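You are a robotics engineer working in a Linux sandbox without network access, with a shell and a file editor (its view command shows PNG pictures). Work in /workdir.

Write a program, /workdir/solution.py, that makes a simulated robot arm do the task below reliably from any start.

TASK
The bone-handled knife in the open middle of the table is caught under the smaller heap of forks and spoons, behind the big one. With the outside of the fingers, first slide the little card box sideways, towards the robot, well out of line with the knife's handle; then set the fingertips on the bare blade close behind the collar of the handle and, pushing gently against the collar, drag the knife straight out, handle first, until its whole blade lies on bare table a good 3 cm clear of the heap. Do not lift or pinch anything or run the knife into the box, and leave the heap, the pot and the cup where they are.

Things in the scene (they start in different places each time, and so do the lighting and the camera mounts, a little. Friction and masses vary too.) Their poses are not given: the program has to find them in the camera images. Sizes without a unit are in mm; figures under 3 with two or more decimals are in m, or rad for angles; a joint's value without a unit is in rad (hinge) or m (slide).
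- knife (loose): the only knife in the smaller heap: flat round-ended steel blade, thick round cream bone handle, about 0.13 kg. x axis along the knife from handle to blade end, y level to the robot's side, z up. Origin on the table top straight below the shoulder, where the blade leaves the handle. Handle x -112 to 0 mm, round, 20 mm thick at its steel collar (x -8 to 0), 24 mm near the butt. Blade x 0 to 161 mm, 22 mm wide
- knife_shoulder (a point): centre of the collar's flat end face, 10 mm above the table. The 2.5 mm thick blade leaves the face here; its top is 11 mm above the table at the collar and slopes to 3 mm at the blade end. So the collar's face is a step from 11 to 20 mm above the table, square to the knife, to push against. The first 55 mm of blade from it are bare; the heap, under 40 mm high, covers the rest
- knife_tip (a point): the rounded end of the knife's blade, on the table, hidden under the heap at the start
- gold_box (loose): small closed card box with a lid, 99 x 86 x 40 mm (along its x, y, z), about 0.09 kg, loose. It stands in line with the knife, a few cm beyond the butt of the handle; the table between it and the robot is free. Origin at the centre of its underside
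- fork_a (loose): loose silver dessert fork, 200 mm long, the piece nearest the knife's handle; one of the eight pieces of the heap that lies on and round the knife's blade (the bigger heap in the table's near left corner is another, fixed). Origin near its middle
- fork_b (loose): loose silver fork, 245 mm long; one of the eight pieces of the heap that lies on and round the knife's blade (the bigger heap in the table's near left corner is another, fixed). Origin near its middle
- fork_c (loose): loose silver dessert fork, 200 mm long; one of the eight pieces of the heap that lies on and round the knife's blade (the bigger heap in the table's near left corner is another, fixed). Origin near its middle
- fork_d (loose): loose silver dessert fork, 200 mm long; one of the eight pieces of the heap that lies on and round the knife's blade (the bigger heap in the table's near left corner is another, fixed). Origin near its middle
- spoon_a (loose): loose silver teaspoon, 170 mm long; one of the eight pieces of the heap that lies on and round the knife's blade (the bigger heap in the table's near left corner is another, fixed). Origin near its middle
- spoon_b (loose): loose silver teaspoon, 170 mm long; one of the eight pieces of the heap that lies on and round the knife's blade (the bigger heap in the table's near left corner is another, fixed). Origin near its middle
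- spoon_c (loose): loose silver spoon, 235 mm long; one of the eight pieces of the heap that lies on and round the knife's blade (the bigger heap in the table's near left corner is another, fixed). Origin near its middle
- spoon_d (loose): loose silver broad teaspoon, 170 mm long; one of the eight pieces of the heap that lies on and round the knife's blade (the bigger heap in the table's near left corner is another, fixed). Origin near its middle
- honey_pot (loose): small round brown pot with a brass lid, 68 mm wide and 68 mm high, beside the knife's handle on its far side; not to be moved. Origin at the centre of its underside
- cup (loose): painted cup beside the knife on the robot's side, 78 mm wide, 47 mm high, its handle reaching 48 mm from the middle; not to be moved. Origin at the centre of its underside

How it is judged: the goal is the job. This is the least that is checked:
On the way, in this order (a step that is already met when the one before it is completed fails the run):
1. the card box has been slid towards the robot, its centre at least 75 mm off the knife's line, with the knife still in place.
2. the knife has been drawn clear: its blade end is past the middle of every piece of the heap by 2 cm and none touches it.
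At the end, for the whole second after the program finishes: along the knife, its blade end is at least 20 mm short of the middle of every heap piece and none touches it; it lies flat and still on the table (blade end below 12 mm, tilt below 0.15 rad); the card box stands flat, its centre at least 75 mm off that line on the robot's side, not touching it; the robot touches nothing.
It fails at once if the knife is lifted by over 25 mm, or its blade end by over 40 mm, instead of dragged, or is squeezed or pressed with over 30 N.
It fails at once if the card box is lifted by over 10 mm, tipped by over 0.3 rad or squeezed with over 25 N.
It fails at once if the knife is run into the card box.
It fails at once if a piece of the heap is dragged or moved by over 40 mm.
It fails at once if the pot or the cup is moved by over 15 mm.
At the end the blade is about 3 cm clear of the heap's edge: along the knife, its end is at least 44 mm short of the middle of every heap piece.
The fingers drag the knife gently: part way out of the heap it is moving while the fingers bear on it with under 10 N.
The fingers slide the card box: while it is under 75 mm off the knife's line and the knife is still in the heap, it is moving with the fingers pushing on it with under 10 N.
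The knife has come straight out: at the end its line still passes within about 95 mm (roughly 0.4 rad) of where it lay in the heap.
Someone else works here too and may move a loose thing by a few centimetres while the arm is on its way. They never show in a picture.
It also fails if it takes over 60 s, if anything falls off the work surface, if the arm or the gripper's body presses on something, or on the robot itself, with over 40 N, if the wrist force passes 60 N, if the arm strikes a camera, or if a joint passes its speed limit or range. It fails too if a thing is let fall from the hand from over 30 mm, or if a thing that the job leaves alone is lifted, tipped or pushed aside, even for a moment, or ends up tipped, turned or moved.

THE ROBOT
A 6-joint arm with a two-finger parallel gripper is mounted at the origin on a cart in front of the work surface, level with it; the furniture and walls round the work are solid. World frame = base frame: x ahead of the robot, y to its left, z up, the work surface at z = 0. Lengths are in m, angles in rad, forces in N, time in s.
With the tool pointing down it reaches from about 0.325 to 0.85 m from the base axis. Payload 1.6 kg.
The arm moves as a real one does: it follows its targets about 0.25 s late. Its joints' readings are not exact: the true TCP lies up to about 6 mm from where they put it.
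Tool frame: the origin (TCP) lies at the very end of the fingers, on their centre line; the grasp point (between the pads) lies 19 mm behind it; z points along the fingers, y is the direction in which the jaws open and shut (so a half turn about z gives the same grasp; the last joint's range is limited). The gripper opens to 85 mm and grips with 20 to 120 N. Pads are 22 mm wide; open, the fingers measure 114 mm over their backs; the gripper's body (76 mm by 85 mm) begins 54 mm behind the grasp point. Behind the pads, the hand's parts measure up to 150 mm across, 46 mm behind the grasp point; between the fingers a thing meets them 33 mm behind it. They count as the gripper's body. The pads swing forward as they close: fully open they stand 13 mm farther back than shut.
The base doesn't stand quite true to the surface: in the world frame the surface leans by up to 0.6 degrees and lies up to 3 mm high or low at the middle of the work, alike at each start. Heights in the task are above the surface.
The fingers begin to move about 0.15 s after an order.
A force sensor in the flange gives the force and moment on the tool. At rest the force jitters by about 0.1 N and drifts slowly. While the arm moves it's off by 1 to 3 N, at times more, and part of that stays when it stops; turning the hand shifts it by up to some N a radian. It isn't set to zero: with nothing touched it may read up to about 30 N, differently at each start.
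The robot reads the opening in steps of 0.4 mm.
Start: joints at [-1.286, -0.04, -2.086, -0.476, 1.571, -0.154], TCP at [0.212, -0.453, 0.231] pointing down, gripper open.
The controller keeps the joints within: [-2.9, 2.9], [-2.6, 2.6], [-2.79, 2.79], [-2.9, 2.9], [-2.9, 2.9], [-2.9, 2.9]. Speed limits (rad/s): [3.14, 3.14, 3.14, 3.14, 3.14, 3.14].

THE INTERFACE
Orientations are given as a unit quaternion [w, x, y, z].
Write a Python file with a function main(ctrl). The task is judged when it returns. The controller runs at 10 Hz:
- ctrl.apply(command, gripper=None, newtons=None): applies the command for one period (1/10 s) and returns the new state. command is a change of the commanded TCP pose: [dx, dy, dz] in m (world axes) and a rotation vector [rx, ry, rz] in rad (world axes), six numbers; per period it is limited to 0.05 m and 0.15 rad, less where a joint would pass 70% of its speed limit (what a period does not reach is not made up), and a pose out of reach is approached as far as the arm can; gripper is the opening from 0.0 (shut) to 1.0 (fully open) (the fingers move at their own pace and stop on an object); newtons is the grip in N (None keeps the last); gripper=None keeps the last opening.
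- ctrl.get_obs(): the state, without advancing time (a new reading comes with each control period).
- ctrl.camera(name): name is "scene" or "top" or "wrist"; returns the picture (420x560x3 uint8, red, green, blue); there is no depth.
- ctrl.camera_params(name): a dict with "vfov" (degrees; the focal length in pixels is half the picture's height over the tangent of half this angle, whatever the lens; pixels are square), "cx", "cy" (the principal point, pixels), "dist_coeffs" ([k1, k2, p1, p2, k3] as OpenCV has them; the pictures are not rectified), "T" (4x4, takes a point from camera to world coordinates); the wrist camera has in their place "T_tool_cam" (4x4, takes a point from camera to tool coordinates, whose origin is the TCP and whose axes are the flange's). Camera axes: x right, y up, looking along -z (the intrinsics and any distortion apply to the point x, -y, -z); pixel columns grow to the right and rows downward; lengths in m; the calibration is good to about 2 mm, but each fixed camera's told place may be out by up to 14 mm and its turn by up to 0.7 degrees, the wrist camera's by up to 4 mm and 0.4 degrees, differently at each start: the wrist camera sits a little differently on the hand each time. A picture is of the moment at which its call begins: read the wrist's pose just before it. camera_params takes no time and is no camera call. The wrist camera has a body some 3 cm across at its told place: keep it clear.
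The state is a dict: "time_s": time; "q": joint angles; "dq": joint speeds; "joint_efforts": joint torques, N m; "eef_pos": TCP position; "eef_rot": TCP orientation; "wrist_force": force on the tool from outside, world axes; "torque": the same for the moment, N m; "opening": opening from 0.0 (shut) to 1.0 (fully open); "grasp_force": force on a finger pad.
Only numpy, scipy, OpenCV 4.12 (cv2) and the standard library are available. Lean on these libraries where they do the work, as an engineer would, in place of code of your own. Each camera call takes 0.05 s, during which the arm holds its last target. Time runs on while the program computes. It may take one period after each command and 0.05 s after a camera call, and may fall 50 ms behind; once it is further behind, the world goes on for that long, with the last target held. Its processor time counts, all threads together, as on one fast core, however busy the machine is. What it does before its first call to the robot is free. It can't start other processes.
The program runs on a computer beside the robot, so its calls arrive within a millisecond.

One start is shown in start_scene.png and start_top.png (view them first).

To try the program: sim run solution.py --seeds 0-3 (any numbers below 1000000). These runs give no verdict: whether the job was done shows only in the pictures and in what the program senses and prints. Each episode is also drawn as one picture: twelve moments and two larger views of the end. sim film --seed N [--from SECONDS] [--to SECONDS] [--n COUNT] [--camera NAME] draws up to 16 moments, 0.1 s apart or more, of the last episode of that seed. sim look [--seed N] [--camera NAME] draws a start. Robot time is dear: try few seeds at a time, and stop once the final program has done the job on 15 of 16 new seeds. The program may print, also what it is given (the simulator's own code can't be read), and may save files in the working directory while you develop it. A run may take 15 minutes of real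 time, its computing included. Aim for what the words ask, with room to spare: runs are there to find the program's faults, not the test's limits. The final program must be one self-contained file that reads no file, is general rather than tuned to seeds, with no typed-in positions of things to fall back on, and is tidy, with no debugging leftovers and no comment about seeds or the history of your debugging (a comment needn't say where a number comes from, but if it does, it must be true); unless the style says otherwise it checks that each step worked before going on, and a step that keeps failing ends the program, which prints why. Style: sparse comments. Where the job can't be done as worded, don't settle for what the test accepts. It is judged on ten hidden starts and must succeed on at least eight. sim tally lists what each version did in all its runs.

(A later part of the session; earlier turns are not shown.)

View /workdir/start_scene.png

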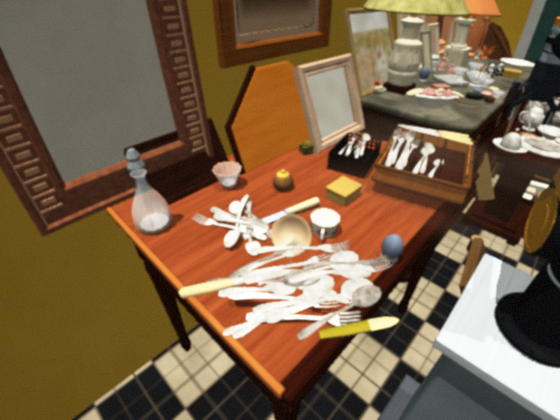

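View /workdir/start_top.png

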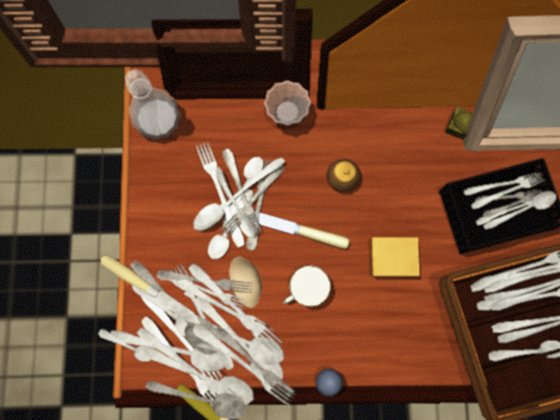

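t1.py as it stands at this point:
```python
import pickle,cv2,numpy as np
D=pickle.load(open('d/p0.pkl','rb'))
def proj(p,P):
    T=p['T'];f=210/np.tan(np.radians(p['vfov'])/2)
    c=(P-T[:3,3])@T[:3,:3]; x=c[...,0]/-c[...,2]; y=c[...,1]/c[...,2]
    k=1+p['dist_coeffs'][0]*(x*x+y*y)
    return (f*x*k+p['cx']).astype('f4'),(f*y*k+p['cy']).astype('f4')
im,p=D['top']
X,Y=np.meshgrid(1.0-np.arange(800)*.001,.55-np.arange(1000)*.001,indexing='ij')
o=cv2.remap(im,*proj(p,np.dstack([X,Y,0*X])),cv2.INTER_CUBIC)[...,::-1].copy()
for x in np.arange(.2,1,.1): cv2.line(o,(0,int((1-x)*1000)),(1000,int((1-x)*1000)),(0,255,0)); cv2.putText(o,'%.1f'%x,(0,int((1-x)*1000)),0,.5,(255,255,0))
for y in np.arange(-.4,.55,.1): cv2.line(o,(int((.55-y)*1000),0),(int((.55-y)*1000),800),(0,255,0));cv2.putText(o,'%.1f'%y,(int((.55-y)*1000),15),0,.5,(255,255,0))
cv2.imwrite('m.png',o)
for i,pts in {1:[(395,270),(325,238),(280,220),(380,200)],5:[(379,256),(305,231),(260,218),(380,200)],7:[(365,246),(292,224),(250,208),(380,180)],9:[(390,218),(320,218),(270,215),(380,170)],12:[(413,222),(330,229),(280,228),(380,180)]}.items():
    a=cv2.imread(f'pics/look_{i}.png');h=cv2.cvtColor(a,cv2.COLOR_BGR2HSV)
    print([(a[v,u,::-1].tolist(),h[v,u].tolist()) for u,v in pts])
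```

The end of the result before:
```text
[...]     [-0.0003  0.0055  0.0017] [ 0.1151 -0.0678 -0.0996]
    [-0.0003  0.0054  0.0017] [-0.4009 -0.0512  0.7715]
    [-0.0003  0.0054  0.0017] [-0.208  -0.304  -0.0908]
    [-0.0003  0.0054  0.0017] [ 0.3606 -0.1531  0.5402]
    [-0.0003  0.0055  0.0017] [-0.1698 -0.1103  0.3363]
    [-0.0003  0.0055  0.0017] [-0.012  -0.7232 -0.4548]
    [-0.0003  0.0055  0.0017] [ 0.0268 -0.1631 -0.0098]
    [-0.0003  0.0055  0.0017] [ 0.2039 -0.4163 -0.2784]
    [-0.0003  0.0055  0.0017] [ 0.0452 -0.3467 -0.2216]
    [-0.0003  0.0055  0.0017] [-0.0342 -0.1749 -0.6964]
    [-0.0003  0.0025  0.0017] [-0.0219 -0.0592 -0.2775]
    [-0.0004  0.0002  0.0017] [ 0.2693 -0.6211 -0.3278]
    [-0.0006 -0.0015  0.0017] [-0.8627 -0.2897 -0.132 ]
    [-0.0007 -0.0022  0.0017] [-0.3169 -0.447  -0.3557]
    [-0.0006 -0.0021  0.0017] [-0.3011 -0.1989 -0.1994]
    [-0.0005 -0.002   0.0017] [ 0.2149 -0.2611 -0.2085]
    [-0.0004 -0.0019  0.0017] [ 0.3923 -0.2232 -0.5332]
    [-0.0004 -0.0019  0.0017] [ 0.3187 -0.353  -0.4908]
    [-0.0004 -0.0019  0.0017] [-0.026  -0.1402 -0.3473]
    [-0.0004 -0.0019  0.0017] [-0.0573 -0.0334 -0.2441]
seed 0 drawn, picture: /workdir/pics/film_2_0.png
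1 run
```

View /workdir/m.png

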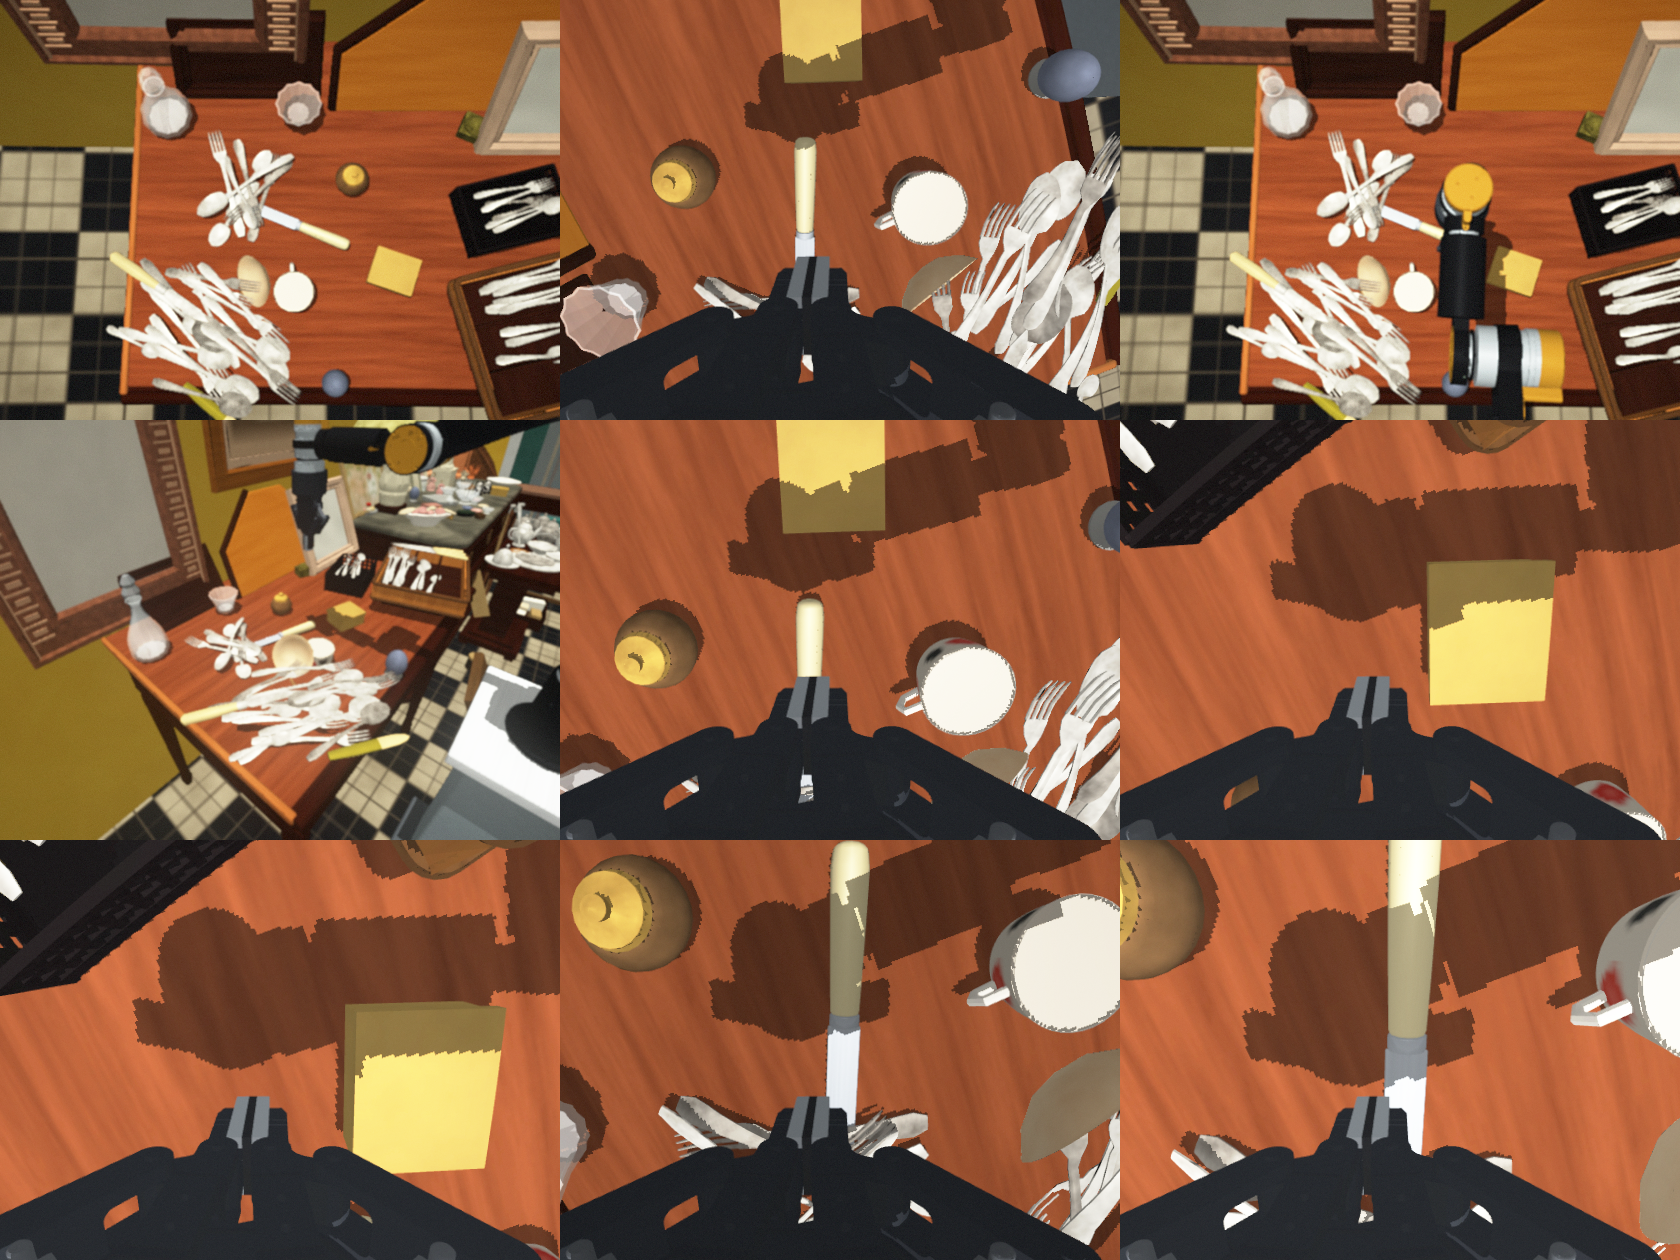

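```bash
cd /workdir; cat > solution.py <<'E'
"""Slide the card box aside, then drag the knife out of the heap by its collar."""
from collections import namedtuple

import cv2
import numpy as np
from scipy.optimize import least_squares
from scipy.spatial.transform import Rotation

UP = np.array([0.0, 0.0, 1.0])
PERIOD = 0.1

HANDLE_LENGTH, COLLAR_LENGTH, BLADE_LENGTH = 0.112, 0.008, 0.161
BLADE_TOP, BLADE_SLOPE = 0.011, 0.05
BOX_HEIGHT = 0.040
PAD_HALF_WIDTH, FINGER_THICKNESS = 0.011, 0.007

TRAVEL_Z, SURVEY_Z, HOVER_Z, PUSH_Z = 0.24, 0.15, 0.065, 0.017
BOX_GOAL, BOX_ENOUGH = 0.120, 0.105
COLLAR_GAP = 0.008
DRAG_MIN, DRAG_MAX = 0.145, 0.175
CLEAR_GOAL, CLEAR_ENOUGH = 0.045, 0.030
FORCE_LIMIT = 8.0
TRIES = 3


class StepFailed(Exception):
    pass


class Frame(namedtuple("Frame", "origin yaw")):
    """A level frame whose origin lies on the table."""

    @property
    def x(self):
        return np.array([np.cos(self.yaw), np.sin(self.yaw), 0.0])

    @property
    def y(self):
        return np.cross(UP, self.x)

    def at(self, x=0.0, y=0.0, z=0.0):
        return self.origin + x * self.x + y * self.y + z * UP

    def local(self, point):
        return np.array([self.x, self.y, UP]) @ (point - self.origin)

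    def moved(self, x=0.0, y=0.0, z=0.0, turn=0.0):
        return Frame(self.at(x, y, z), self.yaw + turn)


Box = namedtuple("Box", "frame size")


def wrap(angle, period=2 * np.pi):
    return (angle + period / 2) % period - period / 2


def tool_rotation(obs):
    return Rotation.from_quat(np.roll(obs["eef_rot"], -1))


# ---------------------------------------------------------------- vision

class View:
    """A picture and its camera, in OpenCV's axes."""

    def __init__(self, image, params, pose):
        self.image = image
        focal = image.shape[0] / 2 / np.tan(np.radians(params["vfov"]) / 2)
        self.K = np.array([[focal, 0, params["cx"]], [0, focal, params["cy"]], [0, 0, 1]])
        self.dist = np.asarray(params["dist_coeffs"], float)
        self.R = pose[:3, :3] * [1, -1, -1]
        self.eye = pose[:3, 3]

    def ideal(self, points):
        cam = (points - self.eye) @ self.R
        return cam[..., :2] / cam[..., 2:]

    def pixel(self, point):
        cam = (point - self.eye) @ self.R
        return cv2.projectPoints(cam[None], np.zeros(3), np.zeros(3), self.K, self.dist)[0].ravel()

    def undistort(self, pixels):
        return cv2.undistortPoints(np.float64(pixels).reshape(-1, 1, 2), self.K, self.dist)[:, 0]

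    def plan(self, frame, x_span, y_span, z, step):
        """The picture resampled on a level plane: columns along frame x, rows along frame y."""
        xs, ys = np.arange(*x_span, step), np.arange(*y_span, step)
        to_cam = self.R.T @ np.column_stack(
            [frame.x * step, frame.y * step, frame.at(xs[0], ys[0], z) - self.eye])
        maps = cv2.initUndistortRectifyMap(self.K, self.dist, np.linalg.inv(to_cam), np.eye(3),
                                           (len(xs), len(ys)), cv2.CV_32FC1)
        return cv2.remap(self.image, *maps, cv2.INTER_LINEAR), xs, ys


def channels(image):
    return np.moveaxis(image.astype(np.float32), -1, 0)


def is_table(image):
    r, g, b = channels(image)
    return (r > 35) & (g < 0.7 * r) & (b < 0.6 * r)


def is_gold(image):
    r, g, b = channels(image)
    return (r > 50) & (g > 0.7 * r) & (g < 1.05 * r) & (b < 0.67 * g)


def is_cutlery(image):
    r, g, b = channels(image)
    return (r > 60) & (g > 0.75 * r) & (b > 0.55 * g)


def find_box(view):
    """The most rectangular gold patch of the box's size within the arm's reach."""
    step = 0.002
    plan, xs, ys = view.plan(Frame(np.zeros(3), 0.0), (0.3, 0.86), (-0.5, 0.5), BOX_HEIGHT, step)
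    contours, _ = cv2.findContours(np.uint8(is_gold(plan)), cv2.RETR_EXTERNAL, cv2.CHAIN_APPROX_NONE)
    best, best_fill = None, 0.8
    for contour in contours:
        (u, v), size, degrees = cv2.minAreaRect(contour)
        if 0.06 < min(size) * step and max(size) * step < 0.12:
            fill = cv2.contourArea(contour) / np.prod(size)
            if fill > best_fill:
                centre = np.array([xs[0] + u * step, ys[0] + v * step, 0.0])
                best, best_fill = Box(Frame(centre, np.radians(degrees)), np.array(size) * step), fill
    return best


def fit_box(view, guess, measure=False):
    """Fit the box's silhouette to the part of its outline that borders on bare table."""
    gold = cv2.morphologyEx(np.uint8(is_gold(view.image)), cv2.MORPH_OPEN, np.ones((5, 5)))
    contours, _ = cv2.findContours(gold, cv2.RETR_EXTERNAL, cv2.CHAIN_APPROX_NONE)
    centre = guess.frame.at(z=BOX_HEIGHT)
    scale = view.K[0, 0] / np.linalg.norm(centre - view.eye)
    expected = tuple(view.pixel(centre))
    contours = [c for c in contours if cv2.contourArea(c) > (0.04 * scale) ** 2
                and cv2.pointPolygonTest(c, expected, True) > -0.04 * scale]
    if not contours:
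        return None
    outline = max(contours, key=cv2.contourArea)[::3, 0]
    by_table = cv2.dilate(np.uint8(is_table(view.image)), np.ones((5, 5)))
    by_table[:4] = by_table[-4:] = by_table[:, :4] = by_table[:, -4:] = 0
    outline = outline[by_table[outline[:, 1], outline[:, 0]] > 0]
    if len(outline) < 40:
        return None
    points = view.undistort(outline)
    signs = np.array([[i, j, k] for i in (-0.5, 0.5) for j in (-0.5, 0.5) for k in (0, 1)])

    def model(p):
        return Box(guess.frame.moved(p[0], p[1], turn=p[2]), guess.size + (p[3:] if measure else 0))

    def misfit(p):
        frame, size = model(p)
        corners = view.ideal(frame.origin + signs * [*size, BOX_HEIGHT] @ np.array([frame.x, frame.y, UP]))
        hull = corners[cv2.convexHull(np.float32(corners), returnPoints=False)[:, 0]]
        edges = np.roll(hull, -1, axis=0) - hull
        normals = edges[:, ::-1] * [1, -1] / np.linalg.norm(edges, axis=1)[:, None]
        return (points @ normals.T - (hull * normals).sum(axis=1)).max(axis=1) * view.K[0, 0]

    p = least_squares(misfit, np.zeros(3).tolist() + [0.0] * 2 * measure, x_scale="jac", max_nfev=15).x
    fit = least_squares(misfit, p, loss="cauchy", x_scale="jac", max_nfev=15)
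    return model(fit.x) if np.percentile(np.abs(fit.fun), 70) < 3 else None


def find_bar(view, around, reach, turns, length):
    """Match a knife-wide bar with a free end. The frame found is at that end, x along the bar."""
    step, half = 0.002, length + 0.005
    span = (-reach - half, reach + half)
    plan, xs, ys = view.plan(around, span, span, BLADE_TOP, step)
    evidence = np.float32(is_cutlery(plan)) - is_table(plan)
    u, v = np.meshgrid(*[np.arange(-half, half + step / 2, step)] * 2)
    best, best_score = None, 0.65
    for turn in turns:
        x = u * np.cos(turn) + v * np.sin(turn)
        y = np.abs(v * np.cos(turn) - u * np.sin(turn))
        parts = ((0.4, (x > 0) & (x < length) & (y < 0.009)),
                 (-0.4, (x > 0) & (x < length) & (y > 0.014) & (y < 0.026)),
                 (0.1, (x > 0) & (x < 0.012) & (y < 0.007)),
                 (-0.1, (x > -0.012) & (x < 0) & (y < 0.012)))
        template = np.float32(sum(weight * part / part.sum() for weight, part in parts))
        _, score, _, (i, j) = cv2.minMaxLoc(cv2.matchTemplate(evidence, template, cv2.TM_CCORR))
        if score > best_score:
            best, best_score = around.moved(xs[i] + half, ys[j] + half, turn=turn), score
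    return best


def find_knife(view, around, reach, turns):
    butt = find_bar(view, around, reach, turns, HANDLE_LENGTH + 0.015)
    return butt and butt.moved(HANDLE_LENGTH)


def fit_knife(view, knife, level=False):
    """Refine the knife's frame from its edges and its collar; with level, also the
    table's height, from the handle's apparent length."""
    step = 0.0005
    for _ in range(3):
        plan, xs, ys = view.plan(knife, (-0.1, -0.01), (-0.025, 0.025), BLADE_TOP, step)
        solid = is_cutlery(plan)
        width = solid.sum(axis=0) * step
        good = (width > 0.016) & (width < 0.029) & is_table(plan)[[0, -1]].all(axis=0)
        if good.sum() * step < 0.035:
            return None
        middle = ys @ solid[:, good] / solid[:, good].sum(axis=0)
        dx, dy, x0, y0 = cv2.fitLine(np.float32(np.c_[xs[good], middle] * 1000), cv2.DIST_HUBER,
                                     0, 0.001, 0.0001).ravel()
        knife = knife.moved(y=(y0 - x0 * dy / dx) / 1000, turn=np.arctan(dy / dx))

        plan, xs, _ = view.plan(knife, (-0.034, 0.016), (-0.008, 0.008), 0.018, step)
        r, _, b = channels(plan)
        cream = ((r - b) / (r + 20)).mean(axis=0)
        fall = np.convolve(cream, np.repeat([-1 / 8, 1 / 8], 8), "valid")
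        if fall.max() < 0.03:
            return None
        knife = knife.moved(xs[fall.argmax()] + 7.5 * step + COLLAR_LENGTH)

        if level:
            plan, xs, _ = view.plan(knife, (-0.135, -0.09), (-0.003, 0.003), 0.012, step)
            if not is_table(plan)[:, :8].all():
                return None
            seen = -xs[-1] + is_cutlery(plan).mean(axis=0).sum() * step - COLLAR_LENGTH
            shrink = 1 - (HANDLE_LENGTH - COLLAR_LENGTH) / seen
            knife = Frame(knife.origin + shrink * (view.eye - knife.at(z=0.015)), knife.yaw)
    return knife if abs(knife.origin[2]) < 0.025 else None


def heap_clearance(view, knife):
    """Bare table between the blade's end and the heap, measured along the knife."""
    tip = find_bar(view, knife.moved(BLADE_LENGTH, turn=np.pi), 0.04, np.radians(np.arange(-12, 13, 3)), 0.07)
    if tip is None:
        return 0.0
    plan, xs, _ = view.plan(tip.moved(turn=np.pi), (0.008, 0.1), (-0.05, 0.05), BLADE_TOP, 0.001)
    covered = is_cutlery(plan).sum(axis=0) > 3
    return xs[covered.argmax()] if covered.any() else xs[-1]


# ---------------------------------------------------------------- robot

class Robot:
    def __init__(self, ctrl):
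        self.ctrl = ctrl
        self.obs = ctrl.get_obs()
        self.mount = np.array(ctrl.camera_params("wrist")["T_tool_cam"], float)
        self.sync()

    def sync(self):
        self.target = np.array(self.obs["eef_pos"], float)
        self.rotation = tool_rotation(self.obs)

    @property
    def force(self):
        return np.asarray(self.obs["wrist_force"])

    def step(self, target, rotation=None):
        rotation = self.rotation if rotation is None else rotation
        turn = (rotation * self.rotation.inv()).as_rotvec()
        self.obs = self.ctrl.apply(np.r_[target - self.target, turn], gripper=0.0, newtons=20)
        self.target, self.rotation = np.array(target), rotation

    def rest(self, periods):
        """Hold still; returns the mean force."""
        forces = []
        for _ in range(periods):
            self.step(self.target)
            forces.append(self.force)
        return np.mean(forces, axis=0)

    def move(self, target, yaw=None, speed=0.2, guarded=False, settle=5):
        """Straight move, tool down. A guarded move backs off and returns False on contact."""
        start, rotation, zero = self.target, self.rotation, self.force
        turn = np.zeros(3)
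        if yaw is not None:
            turn = (Rotation.from_euler("xz", [np.pi, yaw]) * rotation.inv()).as_rotvec()
        count = int(max(np.linalg.norm(target - start) / speed, np.linalg.norm(turn) / 0.7, 0.2) / PERIOD) + 1
        for i in range(1, count + settle + 1):
            s = (1 - np.cos(np.pi * min(i / count, 1))) / 2
            self.step(start + s * (target - start), Rotation.from_rotvec(s * turn) * rotation)
            if guarded and np.linalg.norm(self.force - zero) > 6:
                self.step(self.obs["eef_pos"] + 0.004 * UP)
                self.move(start)
                return False
        return True

    def rise(self, z, settle=0):
        self.move(np.r_[self.target[:2], max(z, self.target[2])], speed=0.12, settle=settle)

    def look(self, name="wrist"):
        params = self.ctrl.camera_params(name)
        if name == "wrist":
            obs = self.ctrl.get_obs()
            tool = np.eye(4)
            tool[:3, :3], tool[:3, 3] = tool_rotation(obs).as_matrix(), obs["eef_pos"]
            pose = tool @ self.mount
        else:
            pose = np.asarray(params["T"])
        return View(self.ctrl.camera(name), params, pose)

    def align_camera(self):
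        """Shift the wrist camera's told place until the shut fingertips project where they show."""
        view = View(self.ctrl.camera("wrist"), self.ctrl.camera_params("wrist"), self.mount)
        edge = np.array([PAD_HALF_WIDTH, 0.0, 0.0])
        u0, v0 = np.int32(view.pixel(edge)) - [40, 25]
        r, _, b = channels(view.image[v0:v0 + 65, u0:u0 + 80])
        finger = (b > 0.8 * r) & (r < 190)
        top = np.argmax(finger.sum(axis=1) > 15)
        rows = finger[top + 2:top + 8]
        if top == 0 or not 20 < rows.sum() / 6 < 45:
            return False
        seen = view.undistort([u0 + np.nonzero(rows)[1].mean(), v0 + top - 0.5])[0]
        depth = (edge - view.eye) @ view.R[:, 2]
        self.mount[:3, 3] += view.R[:, :2] @ (view.ideal(edge) - seen) * depth
        return True


# ---------------------------------------------------------------- the job

def attempt(what, action):
    for _ in range(TRIES):
        result = action()
        if result:
            return result
    raise StepFailed(f"could not {what} in {TRIES} tries")


def off_line(box, knife):
    return knife.local(box.frame.origin)[1]


class Job:
    """The hand works shut, tool x (and so its camera) towards the knife's butt."""

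    def __init__(self, ctrl):
        self.robot = Robot(ctrl)
        self.box = self.knife = None

    def run(self):
        attempt("find the box and the knife from above", self.overview)
        self.robot.rise(TRAVEL_Z)
        self.robot.move(self.knife.at(-0.03, z=TRAVEL_Z - 0.04), self.knife.yaw + np.pi, speed=0.3, settle=6)
        self.robot.sync()
        attempt("see the knife from the wrist", self.survey_knife)
        attempt("see the box from the wrist", self.survey_box)
        attempt("see the fingertips", self.robot.align_camera)
        attempt("slide the box out of line", self.slide_box)
        attempt("draw the knife clear", self.draw_knife)

    def overview(self):
        view = self.robot.look("top")
        self.box = find_box(view)
        if self.box:
            # The knife's y axis is on the robot's side, so its x axis is to the left.
            self.knife = find_knife(view, self.box.frame._replace(yaw=np.pi / 2), 0.16,
                                    np.radians(np.arange(-60, 61, 4)))
        return self.box and self.knife

    def survey_knife(self):
        view = self.robot.look()
        knife = find_knife(view, self.knife.moved(-HANDLE_LENGTH), 0.06, np.radians(np.arange(-20, 21, 4)))
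        knife = knife and fit_knife(view, knife, level=True)
        if knife:
            self.knife = knife
        else:
            self.robot.move(self.knife.at(0.0, z=SURVEY_Z), self.knife.yaw + np.pi)
        return knife

    def survey_box(self):
        centre = np.r_[self.box.frame.origin[:2], self.knife.origin[2]]
        self.robot.move(centre + 0.06 * self.knife.x + SURVEY_Z * UP, self.knife.yaw + np.pi)
        view = self.robot.look()
        box = find_box(view) or self.box
        frame = box.frame._replace(origin=np.r_[box.frame.origin[:2], centre[2]])
        box = fit_box(view, Box(frame, box.size), measure=True)
        self.box = box or self.box
        return box

    def see_box(self):
        box = fit_box(self.robot.look(), self.box)
        self.box = box or self.box
        return box

    def plan_push(self):
        """Where the back of a finger starts, the hand's yaw and the heading: a line through
        the box's centre, as nearly towards the robot as its far face allows."""
        frame, size = self.box
        across = self.knife.yaw + np.pi / 2
        inward = across + wrap(frame.yaw - across, np.pi / 2)
        depth = size[round((inward - frame.yaw) / (np.pi / 2)) % 2] / 2
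        home = np.arctan2(-frame.origin[1], -frame.origin[0])
        slant = np.clip(wrap(home - inward), -0.25, 0.25)
        path = Frame(frame.origin, inward + slant)
        return path.moved(-(depth + FINGER_THICKNESS + 0.016) / np.cos(slant)), inward + np.pi / 2

    def slide_box(self):
        robot = self.robot
        for z in (HOVER_Z, PUSH_Z):
            for _ in range(TRIES):
                start, yaw = self.plan_push()
                if z == HOVER_Z or np.linalg.norm((start.origin - robot.target)[:2]) > 0.008:
                    robot.rise(start.origin[2] + HOVER_Z)
                    robot.move(start.at(z=HOVER_Z), yaw, speed=0.15)
                reached = z == HOVER_Z or robot.move(start.at(z=z), yaw, speed=0.05, guarded=True, settle=4)
                if not self.see_box():
                    robot.rise(SURVEY_Z)
                    self.survey_box()
                elif reached and np.linalg.norm(self.plan_push()[0].origin - start.origin) < 0.008:
                    break
            else:
                return False
        self.push(start)
        robot.move(robot.target - 0.008 * start.x, speed=0.04, settle=0)
        robot.rise(start.origin[2] + HOVER_Z + 0.02, settle=4)
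        return self.see_box() and off_line(self.box, self.knife) > BOX_ENOUGH

    def push(self, path):
        robot, zero = self.robot, self.robot.force
        stride, rate = 0.004, path.x @ self.knife.y
        reach = path.local(self.box.frame.origin)[0] - 0.016
        goal = path.local(self.box.frame.origin)[0] + (BOX_GOAL - off_line(self.box, self.knife)) / rate
        for i in range(int((goal - reach) / stride) + 1):
            robot.step(robot.target + stride * path.x)
            if np.linalg.norm(robot.force - zero) > FORCE_LIMIT:
                return
            if i % 5 == 4 and self.see_box() and abs(path.local(self.box.frame.origin)[1]) > 0.018:
                return
        robot.rest(4)

    def draw_knife(self):
        robot = self.robot
        robot.rise(self.knife.origin[2] + 0.11)
        robot.move(self.knife.at(0.005, z=0.11), self.knife.yaw + np.pi)
        if not (self.survey_knife() and self.line_up() and self.touch_blade()):
            return False
        clearance = self.drag()
        robot.move(robot.target + 0.003 * self.knife.x + 0.004 * UP, speed=0.02, settle=0)
        robot.rise(self.knife.origin[2] + SURVEY_Z, settle=4)
        return clearance > CLEAR_ENOUGH

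    def line_up(self):
        """Bring the fingertips just above the blade, behind the collar."""
        robot = self.robot
        for z in (0.045, BLADE_TOP + 0.008):
            knife = self.knife
            if not robot.move(knife.at(COLLAR_GAP + PAD_HALF_WIDTH, z=z), knife.yaw + np.pi,
                              speed=0.08 if z > 0.04 else 0.03, guarded=True):
                return False
            seen = fit_knife(robot.look(), knife)
            if seen is None or np.linalg.norm(seen.origin - knife.origin) > 0.006:
                return False
            self.knife = seen
        return True

    def touch_blade(self):
        robot = self.robot
        spot = self.knife.at(COLLAR_GAP + PAD_HALF_WIDTH)
        robot.step(np.r_[(robot.target + spot - robot.obs["eef_pos"])[:2], robot.target[2]])
        recent = [robot.rest(3)[2]] * 10
        while robot.target[2] > spot[2]:
            robot.step(robot.target - 0.00015 * UP)
            if robot.force[2] - np.median(recent[-12:]) > 2.0:
                return True
            recent.append(robot.force[2])
        return False

    def drag(self):
        robot = self.robot
        for i in range(4):
            robot.rest(1)
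        for i in range(12):
            robot.step(robot.target + 0.00015 * UP)
        for i in range(int((DRAG_MIN + COLLAR_GAP) / 0.0025)):
            robot.step(robot.target - 0.0025 * self.knife.x)
        robot.rest(5)
        self.knife = self.knife.moved(-DRAG_MIN)
        robot.look()
        print(heap_clearance(robot.look("top"), self.knife))
        return 1


def main(ctrl):
    try:
        Job(ctrl).run()
    except StepFailed as error:
        print(f"Stopped: {error}.")
E
cat > t2.py <<'E'
import pickle,time,cv2,numpy as np
from solution import *
np.set_printoptions(precision=4,suppress=True)
I,L=pickle.load(open('d/p1.pkl','rb'))
def V(i):
    n,im,p,o=I[i]
    if n!='wrist': return View(im,p,p['T'])
    T=np.eye(4);T[:3,:3]=tool_rotation(o).as_matrix();T[:3,3]=o['eef_pos'];return View(im,p,T@p['T_tool_cam'])
def tm(f,*a,**k):
    t=time.process_time();r=f(*a,**k);print(f.__name__,round(time.process_time()-t,3),r);return r
b=tm(find_box,V(0)); k=tm(find_knife,V(0),b.frame._replace(yaw=np.pi/2),.16,np.radians(np.arange(-60,61,4)))
for i in (1,7):
    k2=tm(find_knife,V(i),k.moved(-.112),.06,np.radians(np.arange(-20,21,4)))
    if k2: k3=tm(fit_knife,V(i),k2,level=True) or k3
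tm(fit_knife,V(7),k3);tm(fit_knife,V(8),k3)
tm(find_box,V(5));b=tm(fit_box,V(5),b._replace(frame=b.frame.moved(z=-.0055)),measure=True);tm(fit_box,V(6),b);tm(fit_box,V(6),b,measure=True)
for d in ((.03,0),(0,.03),(-.03,.02),(0,-.04)): tm(fit_box,V(6),b._replace(frame=b.frame.moved(*d,turn=.2)))
for i in range(1,13):
    v=View(cv2.imread(f'pics/look_{i}.png')[...,::-1].copy(),I[0][2],I[0][2]['T'])
    b=find_box(v);k=find_knife(v,b.frame._replace(yaw=np.pi/2),.16,np.radians(np.arange(-60,61,4)));print(b,k,k.local(b.frame.origin))
E
python3 t2.py
```

```text
find_box 0.006 Box(frame=Frame(origin=array([ 0.5406, -0.087 ,  0.    ]), yaw=np.float64(1.2298174313621653)), size=array([0.0909, 0.0769]))
find_knife 0.041 Frame(origin=array([0.6402, 0.0993, 0.    ]), yaw=np.float64(1.1519173063162573))
find_knife 0.017 Frame(origin=array([0.6327, 0.107 , 0.    ]), yaw=np.float64(1.1519173063162573))
fit_knife 0.008 Frame(origin=array([ 0.6309,  0.1067, -0.002 ]), yaw=np.float64(1.1884443700138339))
find_knife 0.016 Frame(origin=array([0.6327, 0.107 , 0.    ]), yaw=np.float64(1.1519173063162573))
fit_knife 0.003 None
fit_knife 0.005 Frame(origin=array([ 0.6306,  0.106 , -0.002 ]), yaw=np.float64(1.182886713551064))
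fit_knife 0.006 Frame(origin=array([ 0.6303,  0.1056, -0.002 ]), yaw=np.float64(1.1821581433351942))
find_box 0.003 Box(frame=Frame(origin=array([ 0.5375, -0.0855,  0.    ]), yaw=np.float64(1.2490457207486465)), size=array([0.0879, 0.0734]))
fit_box 0.017 Box(frame=Frame(origin=array([ 0.5358, -0.0813, -0.0055]), yaw=np.float64(1.2533431242048247)), size=array([0.0864, 0.0718]))
fit_box 0.01 Box(frame=Frame(origin=array([ 0.5356, -0.0814, -0.0055]), yaw=np.float64(1.254229705459773)), size=array([0.0864, 0.0718]))
fit_box 0.012 Box(frame=Frame(origin=array([ 0.5355, -0.0813, -0.0055]), yaw=np.float64(1.2547968480870795)), size=array([0.0866, 0.0716]))
fit_box 0.014 Box(frame=Frame(origin=array([ 0.5356, -0.0814, -0.0055]), yaw=np.float64(1.254229706118926)), size=array([0.0864, 0.0718]))
fit_box 0.013 Box(frame=Frame(origin=array([ 0.5356, -0.0814, -0.0055]), yaw=np.float64(1.2542297056444507)), size=array([0.0864, 0.0718]))
fit_box 0.013 Box(frame=Frame(origin=array([ 0.5356, -0.0814, -0.0055]), yaw=np.float64(1.2542297057386107)), size=array([0.0864, 0.0718]))
fit_box 0.014 Box(frame=Frame(origin=array([ 0.5356, -0.0814, -0.0055]), yaw=np.float64(1.2542297062768297)), size=array([0.0864, 0.0718]))
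Box(frame=Frame(origin=array([ 0.5406, -0.087 ,  0.    ]), yaw=np.float64(1.2298174313621653)), size=array([0.0909, 0.0769])) Frame(origin=array([0.6402, 0.0993, 0.    ]), yaw=np.float64(1.1519173063162573)) [-0.2107  0.0152  0.    ]
Box(frame=Frame(origin=array([ 0.6106, -0.0906,  0.    ]), yaw=np.float64(1.5308176183008997)), size=array([0.0923, 0.0772])) Frame(origin=array([0.6715, 0.119 , 0.    ]), yaw=np.float64(1.2915436464758039)) [-0.2183  0.0007  0.    ]
Box(frame=Frame(origin=array([ 0.6719, -0.0903,  0.    ]), yaw=np.float64(1.4711276561567357)), size=array([0.0902, 0.0774])) Frame(origin=array([0.6561, 0.1174, 0.    ]), yaw=np.float64(1.6406094968746698)) [-0.2083 -0.0013  0.    ]
Box(frame=Frame(origin=array([ 0.5886, -0.1034,  0.    ]), yaw=np.float64(1.4204249305852075)), size=array([0.0909, 0.0762])) Frame(origin=array([0.6282, 0.1055, 0.    ]), yaw=np.float64(1.4311699866353502)) [-0.2124  0.0101  0.    ]
Box(frame=Frame(origin=array([ 0.5703, -0.0571,  0.    ]), yaw=np.float64(1.2490458539067009)), size=array([0.0904, 0.0784])) Frame(origin=array([0.6392, 0.1426, 0.    ]), yaw=np.float64(1.2915436464758039)) [-0.2109  0.0112  0.    ]
Box(frame=Frame(origin=array([ 0.6317, -0.0837,  0.    ]), yaw=np.float64(0.032246883978629855)), size=array([0.0753, 0.0907])) Frame(origin=array([0.655 , 0.1259, 0.    ]), yaw=np.float64(1.361356816555577)) [-0.2098 -0.0208  0.    ]
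Box(frame=Frame(origin=array([ 0.5899, -0.0322,  0.    ]), yaw=np.float64(1.1525720444702534)), size=array([0.0898, 0.0772])) Frame(origin=array([0.6622, 0.1651, 0.    ]), yaw=np.float64(1.2217304763960306)) [-0.2101  0.0005  0.    ]
Box(frame=Frame(origin=array([ 0.6071, -0.0884,  0.    ]), yaw=np.float64(1.1964628034475224)), size=array([0.0912, 0.0785])) Frame(origin=array([0.6564, 0.1191, 0.    ]), yaw=np.float64(1.361356816555577)) [-0.2133  0.0051  0.    ]
Box(frame=Frame(origin=array([ 0.645, -0.082,  0.   ]), yaw=np.float64(1.5707963267948966)), size=array([0.088, 0.074])) Frame(origin=array([0.6568, 0.1157, 0.    ]), yaw=np.float64(1.5009831567151233)) [-0.1981 -0.002   0.    ]
Box(frame=Frame(origin=array([ 0.6095, -0.1089,  0.    ]), yaw=np.float64(1.4100335423278274)), size=array([0.0901, 0.0773])) Frame(origin=array([0.6611, 0.102 , 0.    ]), yaw=np.float64(1.4311699866353502)) [-0.216   0.0217  0.    ]
Box(frame=Frame(origin=array([ 0.6087, -0.0748,  0.    ]), yaw=np.float64(1.49948885702748)), size=array([0.0899, 0.0751])) Frame(origin=array([0.6656, 0.1328, 0.    ]), yaw=np.float64(1.2915436464758039)) [-0.2153 -0.0026  0.    ]
Box(frame=Frame(origin=array([ 0.6351, -0.1273,  0.    ]), yaw=np.float64(1.5195592379506442)), size=array([0.0928, 0.0782])) Frame(origin=array([0.6271, 0.0947, 0.    ]), yaw=np.float64(1.5707963267948966)) [-0.222 -0.008  0.   ]
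```

```bash
cd /workdir; sed -i 's/self.knife.at(0.005, z=0.11)/self.knife.at(-0.005, z=0.12)/; s/self.knife.at(-0.03, z=TRAVEL_Z - 0.04)/self.knife.at(-0.02, z=TRAVEL_Z - 0.04)/' solution.py
cat > rec.py <<'E'

import pickle as _pk, time as _t, traceback as _tb, os as _os
np.set_printoptions(precision=4,suppress=True,linewidth=170)
_main=main; _D={'obs':[],'img':[],'ev':[]}; _C={}
def _fmt(r):
    if isinstance(r,Box): return f"box {r.frame.origin} {r.frame.yaw:.3f} {r.size}"
    if isinstance(r,Frame): return f"{r.origin} {r.yaw:.3f}"
    return str(r)
def _log(f,name,show=True):
    def g(*a,**k):
        t0=_C['c'].get_obs()['time_s']; r=f(*a,**k); t=_C['c'].get_obs()['time_s']
        _D['ev'].append((name,t0,t,_fmt(r),len(_D['img'])-1))
        if show: print(f"{t0:.1f}-{t:.1f} {name} {_fmt(r)} img{len(_D['img'])-1}")
        return r
    return g
for _n in ('fit_box','fit_knife','heap_clearance','find_box','find_knife'): globals()[_n]=_log(globals()[_n],_n,_n.startswith('heap'))
for _n in ('slide_box','push','line_up','touch_blade','drag','draw_knife','survey_knife','survey_box'): setattr(Job,_n,_log(getattr(Job,_n),_n))
_st=Robot.step
def _step(s,*a):
    _st(s,*a); _D['obs'].append((s.target.copy(),s.obs))
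Robot.step=_step
_lk=Robot.look
def _look(s,*a):
    v=_lk(s,*a); _D['img'].append((s.obs['time_s'],dict(v.__dict__))); return v
Robot.look=_look
_al=Robot.align_camera
def _align(s):
    m=s.mount[:3,3].copy(); r=_al(s); print('align',r,(s.mount[:3,3]-m)*1000); return r
Robot.align_camera=_align
def main(ctrl):
    _C['c']=ctrl
    try: _main(ctrl)
    except Exception: print(_tb.format_exc())
    n='d/r%d.pkl'%(abs(ctrl.camera_params('top')['T'][0,3])*1e6%100000); print(n); _pk.dump(_D,open(n,'wb'))
E
cat > show.py <<'E'
import sys,pickle,cv2,numpy as np
np.set_printoptions(precision=2,suppress=True,linewidth=170)
D=pickle.load(open(sys.argv[1],'rb'))
if sys.argv[2]=='ev':
    for e in D['ev']: print(e[0],'%.1f'%e[2],e[3],e[4])
elif sys.argv[2]=='f':
    a,b=map(float,sys.argv[3:5]);f0=None
    for t,o in D['obs']:
        if a<=o['time_s']<=b:
            f0=o['wrist_force'] if f0 is None else f0
            print('%.1f'%o['time_s'],t*1000,o['eef_pos']*1000,o['wrist_force']-f0)
else:
    idx=[int(i) for i in sys.argv[3:]] or range(len(D['img']))
    ims=[cv2.putText(D['img'][i][1]['image'][...,::-1].copy(),'%d t%.1f'%(i,D['img'][i][0]),(5,20),0,.7,(0,255,0),2) for i in idx]
    w=4 if len(ims)>9 else 3
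    while len(ims)%w: ims.append(0*ims[0])
    m=np.vstack([np.hstack(ims[i:i+w]) for i in range(0,len(ims),w)])
    cv2.imwrite('m.png',cv2.resize(m,None,fx=3/w,fy=3/w,interpolation=cv2.INTER_AREA))
E
cat solution.py rec.py > dev.py; sim run dev.py --seeds 0
```

```text
seed 0: ran (36.6 s)
  peaks (forces smoothed over 0.04 s; joint_speed as a share of its limit): {'wrist_N': 1.49, 'joint_speed': 0.49}
  printed:
    3.2-3.3 survey_knife [ 0.6311  0.1063 -0.0016] 1.184 img1
    3.3-4.7 survey_box box [ 0.5365 -0.0831 -0.0016] 1.248 [0.0874 0.0724] img2
    align True [3.8302 0.8426 1.0608]
    7.2-8.1 survey_box box [ 0.5343 -0.0863 -0.0016] 1.250 [0.0869 0.072 ] img4
    10.6-11.5 survey_box box [ 0.5342 -0.0863 -0.0016] 1.248 [0.087 0.072] img6
    13.9-14.9 survey_box box [ 0.5342 -0.0864 -0.0016] 1.249 [0.087  0.0719] img8
    4.7-14.9 slide_box False img8
    17.4-18.3 survey_box box [ 0.5342 -0.0863 -0.0016] 1.249 [0.087  0.0719] img10
    20.8-21.7 survey_box box [ 0.5342 -0.0864 -0.0016] 1.247 [0.087  0.0719] img12
    24.1-25.1 survey_box box [ 0.5342 -0.0864 -0.0016] 1.247 [0.087  0.0719] img14
    14.9-25.1 slide_box False img14
    27.6-28.5 survey_box box [ 0.5342 -0.0864 -0.0016] 1.247 [0.087  0.0719] img16
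    30.9-31.9 survey_box box [ 0.5342 -0.0864 -0.0016] 1.248 [0.087  0.0719] img18
    34.4-35.3 survey_box box [ 0.5342 -0.0863 -0.0016] 1.248 [0.087  0.0719] img20
    25.1-35.3 slide_box False img20
    Stopped: could not slide the box out of line in 3 tries.
    d/r87855.pkl
seed 0 drawn, picture: /workdir/pics/film_3_0.png
1 run
```

```bash
cd /workdir; python3 show.py d/r87855.pkl im 0 1 2 3 4 5
```

View /workdir/m.png

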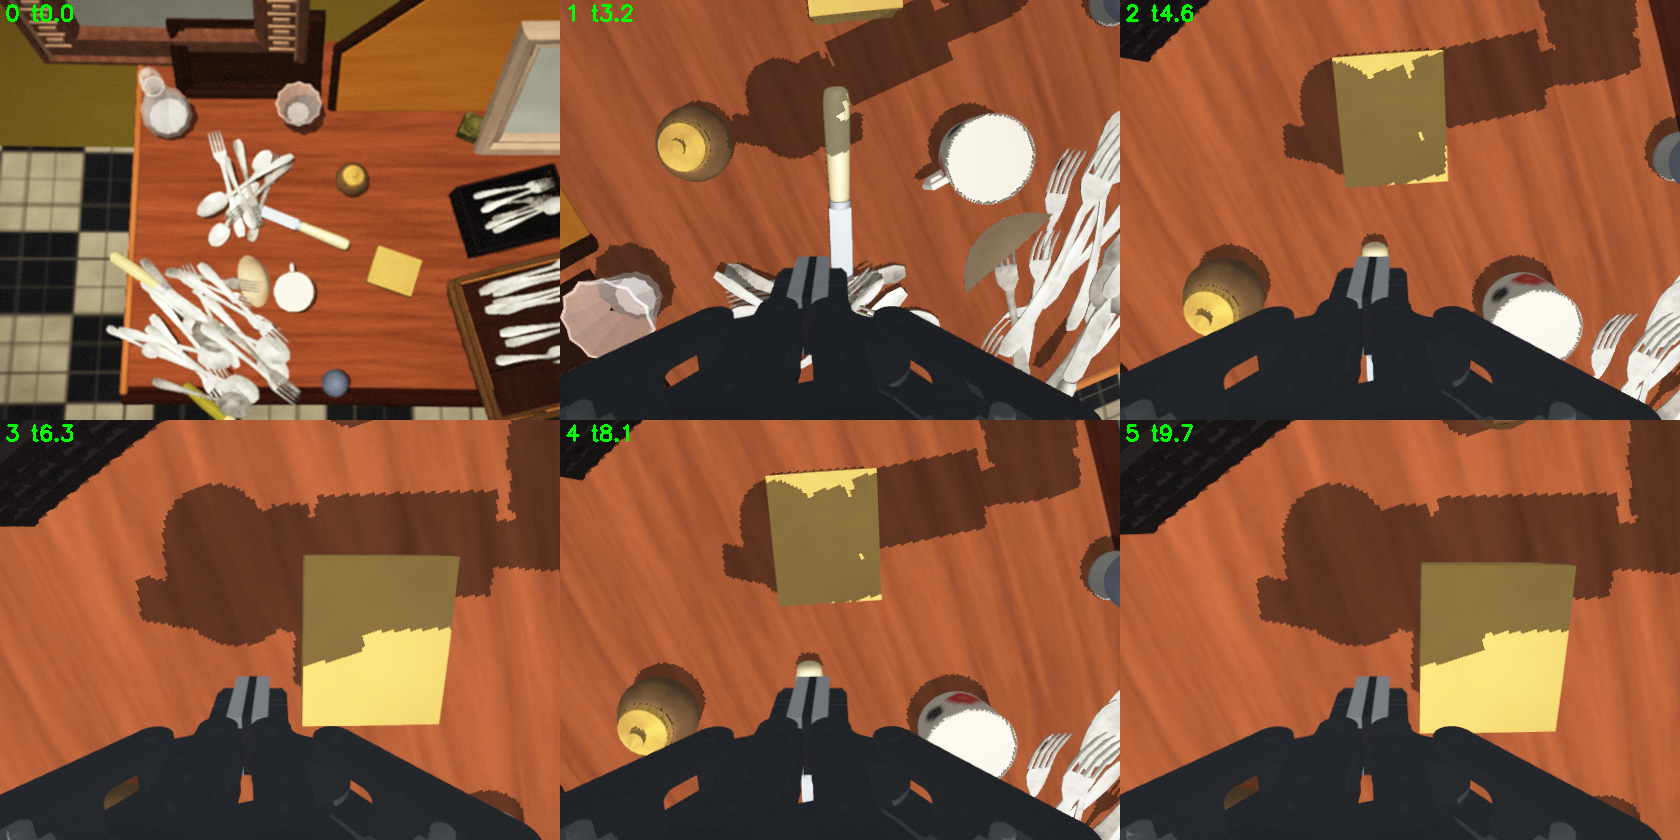

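```bash
cd /workdir; cat > t3.py <<'E'
import pickle,time,cv2,numpy as np,solution
from solution import *
np.set_printoptions(precision=4,suppress=True)
D=pickle.load(open('d/r87855.pkl','rb'))
def V(i):
    v=View.__new__(View);v.__dict__.update(D['img'][i][1]);return v
ls=least_squares
def L(*a,**k):
    r=ls(*a,**k);print(r.x,r.nfev,np.percentile(abs(r.fun),[30,50,70,90,100]));return r
solution.least_squares=L
b=Box(Frame(np.array([.5342,-.0864,-.0016]),1.248),np.array([.087,.072]))
for i in (3,5):
    print(fit_box(V(i),b),fit_box(V(i),b,True))
for z in (-.004,-.008,-.012): print(z,fit_box(V(5),b._replace(frame=b.frame.moved(z=z)),True),fit_box(V(4),b._replace(frame=b.frame.moved(z=z)),True))
E
python3 t3.py
```

```text
[-0.     -0.0005  0.0092] 8 [2.1175 2.3991 2.6924 3.0681 3.5346]
[ 0.0012 -0.0012  0.0115] 11 [0.5176 1.438  3.5818 4.9739 5.8049]
[-0.0003 -0.0003  0.0061 -0.0027 -0.0021] 9 [0.2681 0.4513 0.7352 0.8884 4.491 ]
[-0.0002 -0.0003  0.005  -0.003  -0.0023] 7 [0.1425 0.2519 0.4001 0.8663 5.3765]
None Box(frame=Frame(origin=array([ 0.5344, -0.0866, -0.0016]), yaw=np.float64(1.2530320185857482)), size=array([0.084 , 0.0697]))
[-0.     -0.0005  0.0103] 9 [1.7348 1.9897 2.4666 3.0322 4.6815]
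[ 0.0009 -0.0011  0.0125] 8 [0.4361 0.9936 3.673  4.4294 6.3487]
[-0.0005 -0.0003  0.0038 -0.0025 -0.002 ] 8 [0.2523 0.4402 0.5611 1.1157 4.0053]
[-0.0004 -0.0002  0.0044 -0.0027 -0.0022] 6 [0.0961 0.2301 0.4295 1.0126 4.5408]
None Box(frame=Frame(origin=array([ 0.5343, -0.0868, -0.0016]), yaw=np.float64(1.2523603225114692)), size=array([0.0843, 0.0698]))
[ 0.0009  0.0008  0.0038 -0.0004 -0.0003] 8 [0.2536 0.4204 0.5271 1.0803 3.8771]
[ 0.0011  0.0009  0.0044 -0.0006 -0.0005] 5 [0.0933 0.2265 0.4197 0.9369 4.36  ]
[ 0.0002 -0.0002  0.0018  0.0012  0.0011] 15 [0.1395 0.2683 0.3524 0.4941 0.8175]
[ 0.0002 -0.0002  0.0018  0.0012  0.0011] 15 [0.1395 0.2683 0.3524 0.4942 0.8176]
-0.004 Box(frame=Frame(origin=array([ 0.5337, -0.0851, -0.0056]), yaw=np.float64(1.252351511290155)), size=array([0.0864, 0.0715])) Box(frame=Frame(origin=array([ 0.5344, -0.0863, -0.0056]), yaw=np.float64(1.2497903590864023)), size=array([0.0882, 0.0731]))
[0.0024 0.0019 0.0037 0.0017 0.0015] 10 [0.2447 0.3965 0.4955 1.0662 3.7543]
[0.0025 0.002  0.0043 0.0015 0.0013] 5 [0.0908 0.2235 0.4219 0.9092 4.1875]
[ 0.0003 -0.0004  0.0018  0.0026  0.0023] 15 [0.1395 0.2683 0.3524 0.4941 0.8175]
[ 0.0003 -0.0004  0.0018  0.0026  0.0023] 15 [0.1395 0.2683 0.3524 0.4942 0.8176]
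-0.008 Box(frame=Frame(origin=array([ 0.5331, -0.0834, -0.0096]), yaw=np.float64(1.2523453850009392)), size=array([0.0885, 0.0733])) Box(frame=Frame(origin=array([ 0.5346, -0.0862, -0.0096]), yaw=np.float64(1.249790547326578)), size=array([0.0896, 0.0743]))
[0.0038 0.003  0.0037 0.0038 0.0032] 11 [0.2254 0.3786 0.4716 1.0066 3.6365]
[0.0039 0.0031 0.0043 0.0036 0.003 ] 5 [0.0905 0.2201 0.4243 0.8895 4.0233]
[ 0.0004 -0.0005  0.0018  0.004   0.0034] 15 [0.1395 0.2683 0.3524 0.4941 0.8175]
[ 0.0004 -0.0005  0.0018  0.004   0.0034] 15 [0.1395 0.2682 0.3523 0.4943 0.8179]
-0.012 Box(frame=Frame(origin=array([ 0.5325, -0.0817, -0.0136]), yaw=np.float64(1.2523399513214746)), size=array([0.0906, 0.075 ])) Box(frame=Frame(origin=array([ 0.5348, -0.0862, -0.0136]), yaw=np.float64(1.2497883510133696)), size=array([0.091 , 0.0754]))
```

```bash
cd /workdir; python3 - <<'E'
s=open('solution.py').read()
def R(a,b):
    global s
    assert s.count(a)==1,a
    s=s.replace(a,b)
R('BOX_HEIGHT = 0.040\n','BOX_SIZE = np.array([0.090, 0.074, 0.040])  # its sides as measured in the pictures\n')
R('''Box = namedtuple("Box", "frame size")


''','')
R('(-0.5, 0.5), BOX_HEIGHT, step)','(-0.5, 0.5), BOX_SIZE[2], step)')
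R('''                best, best_fill = Box(Frame(centre, np.radians(degrees)), np.array(size) * step), fill
''','''                best, best_fill = Frame(centre, np.radians(degrees + 90 * (size[1] > size[0]))), fill
''')
R('guess, measure=False','guess')
R('guess.frame.at(z=BOX_HEIGHT)','guess.at(z=BOX_SIZE[2])')
R('''    def model(p):
        return Box(guess.frame.moved(p[0], p[1], turn=p[2]), guess.size + (p[3:] if measure else 0))

''','')
R('frame, size = model(p)','box = guess.moved(*p)')
R('frame.origin + signs * [*size, BOX_HEIGHT] @ np.array([frame.x, frame.y, UP])','box.origin + signs * BOX_SIZE @ np.array([box.x, box.y, UP])')
R('''    p = least_squares(misfit, np.zeros(3).tolist() + [0.0] * 2 * measure, x_scale="jac", max_nfev=15).x
    fit = least_squares(misfit, p, loss="cauchy", x_scale="jac", max_nfev=15)
    return model(fit.x) if np.percentile(np.abs(fit.fun), 70) < 3 else None''',
'''    units = [0.01, 0.01, 0.002, 0.05]
    rough = least_squares(misfit, np.zeros(4), x_scale=units, max_nfev=12)
    fit = least_squares(misfit, rough.x, loss="cauchy", x_scale=units, max_nfev=12)
    box = guess.moved(*fit.x)
    return box if np.percentile(np.abs(fit.fun), 70) < 3 and abs(box.origin[2]) < 0.025 else None''')
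R('knife.local(box.frame.origin)','knife.local(box.origin)')
R('self.box.frame._replace','self.box._replace')
R('''        centre = np.r_[self.box.frame.origin[:2], self.knife.origin[2]]
        self.robot.move(centre + 0.06 * self.knife.x + SURVEY_Z * UP, self.knife.yaw + np.pi)
        view = self.robot.look()
        box = find_box(view) or self.box
        frame = box.frame._replace(origin=np.r_[box.frame.origin[:2], centre[2]])
        box = fit_box(view, Box(frame, box.size), measure=True)
''','''        self.robot.move(self.box.at(z=SURVEY_Z) + 0.03 * self.knife.x, self.knife.yaw + np.pi)
        view = self.robot.look()
        box = fit_box(view, find_box(view) or self.box)
''')
R('frame, size = self.box','frame = self.box')
R('depth = size[','depth = BOX_SIZE[')
s=s.replace('self.box.frame.origin','self.box.origin')
open('solution.py','w').write(s)
E
sed -i '/isinstance(r,Box)/d' rec.py
cat > t3.py <<'E'
import pickle,time,cv2,numpy as np,solution
from solution import *
np.set_printoptions(precision=4,suppress=True)
D=pickle.load(open('d/r87855.pkl','rb'))
def V(i):
    v=View.__new__(View);v.__dict__.update(D['img'][i][1]);return v
b=Frame(np.array([.5342,-.0864,-.0016]),1.248)
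for i in (2,3,4,5):
    print(find_box(V(i)),fit_box(V(i),b))
for d in ((.04,0),(0,.04),(-.03,.03),(0,-.04),(-.04,0)): print(fit_box(V(5),b.moved(*d,turn=.3)))
E
python3 t3.py; cat solution.py rec.py > dev.py; sim run dev.py --seeds 0
```

```text
Frame(origin=array([ 0.5367, -0.0829,  0.    ]), yaw=np.float64(1.2490458539067009)) Frame(origin=array([ 0.5368, -0.0829, -0.0083]), yaw=np.float64(1.2486306665772324))
Frame(origin=array([ 0.5353, -0.0891,  0.    ]), yaw=np.float64(1.2490458539067009)) Frame(origin=array([ 0.5326, -0.0822, -0.0125]), yaw=np.float64(1.2531592722556189))
Frame(origin=array([ 0.5342, -0.0864,  0.    ]), yaw=np.float64(1.2490457207486465)) Frame(origin=array([ 0.5346, -0.0862, -0.0097]), yaw=np.float64(1.2499502731739567))
Frame(origin=array([ 0.5352, -0.0894,  0.    ]), yaw=np.float64(1.2490457207486465)) Frame(origin=array([ 0.5327, -0.0824, -0.0119]), yaw=np.float64(1.252623228620922))
Frame(origin=array([ 0.5327, -0.0824, -0.0119]), yaw=np.float64(1.252623228998278))
Frame(origin=array([ 0.5327, -0.0824, -0.0119]), yaw=np.float64(1.2526232291867494))
Frame(origin=array([ 0.5327, -0.0824, -0.0119]), yaw=np.float64(1.2526232287696604))
Frame(origin=array([ 0.5327, -0.0824, -0.0119]), yaw=np.float64(1.2526232289740606))
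Frame(origin=array([ 0.5327, -0.0824, -0.0119]), yaw=np.float64(1.2526232288637142))
seed 0: ran (37.3 s)
  peaks (forces smoothed over 0.04 s; joint_speed as a share of its limit): {'wrist_N': 6.28, 'joint_speed': 0.49}
  printed:
    3.2-3.3 survey_knife [ 0.6311  0.1063 -0.0016] 1.184 img1
    3.3-4.8 survey_box [ 0.537  -0.0823 -0.0083] 1.250 img2
    align True [3.8302 0.8426 1.0608]
    8.0-11.7 push None img10
    4.8-13.1 slide_box True img11
    15.1-15.1 survey_knife [ 0.6282  0.1028 -0.0032] 1.188 img12
    15.1-18.1 line_up True img14
    18.1-25.8 touch_blade True img14
    34.1-34.1 heap_clearance 0.05100000000000004 img16
    0.05100000000000004
    25.8-34.1 drag 1 img16
    13.1-36.0 draw_knife True img16
    d/r87855.pkl
seed 0 drawn, picture: /workdir/pics/film_4_0.png
1 run
```

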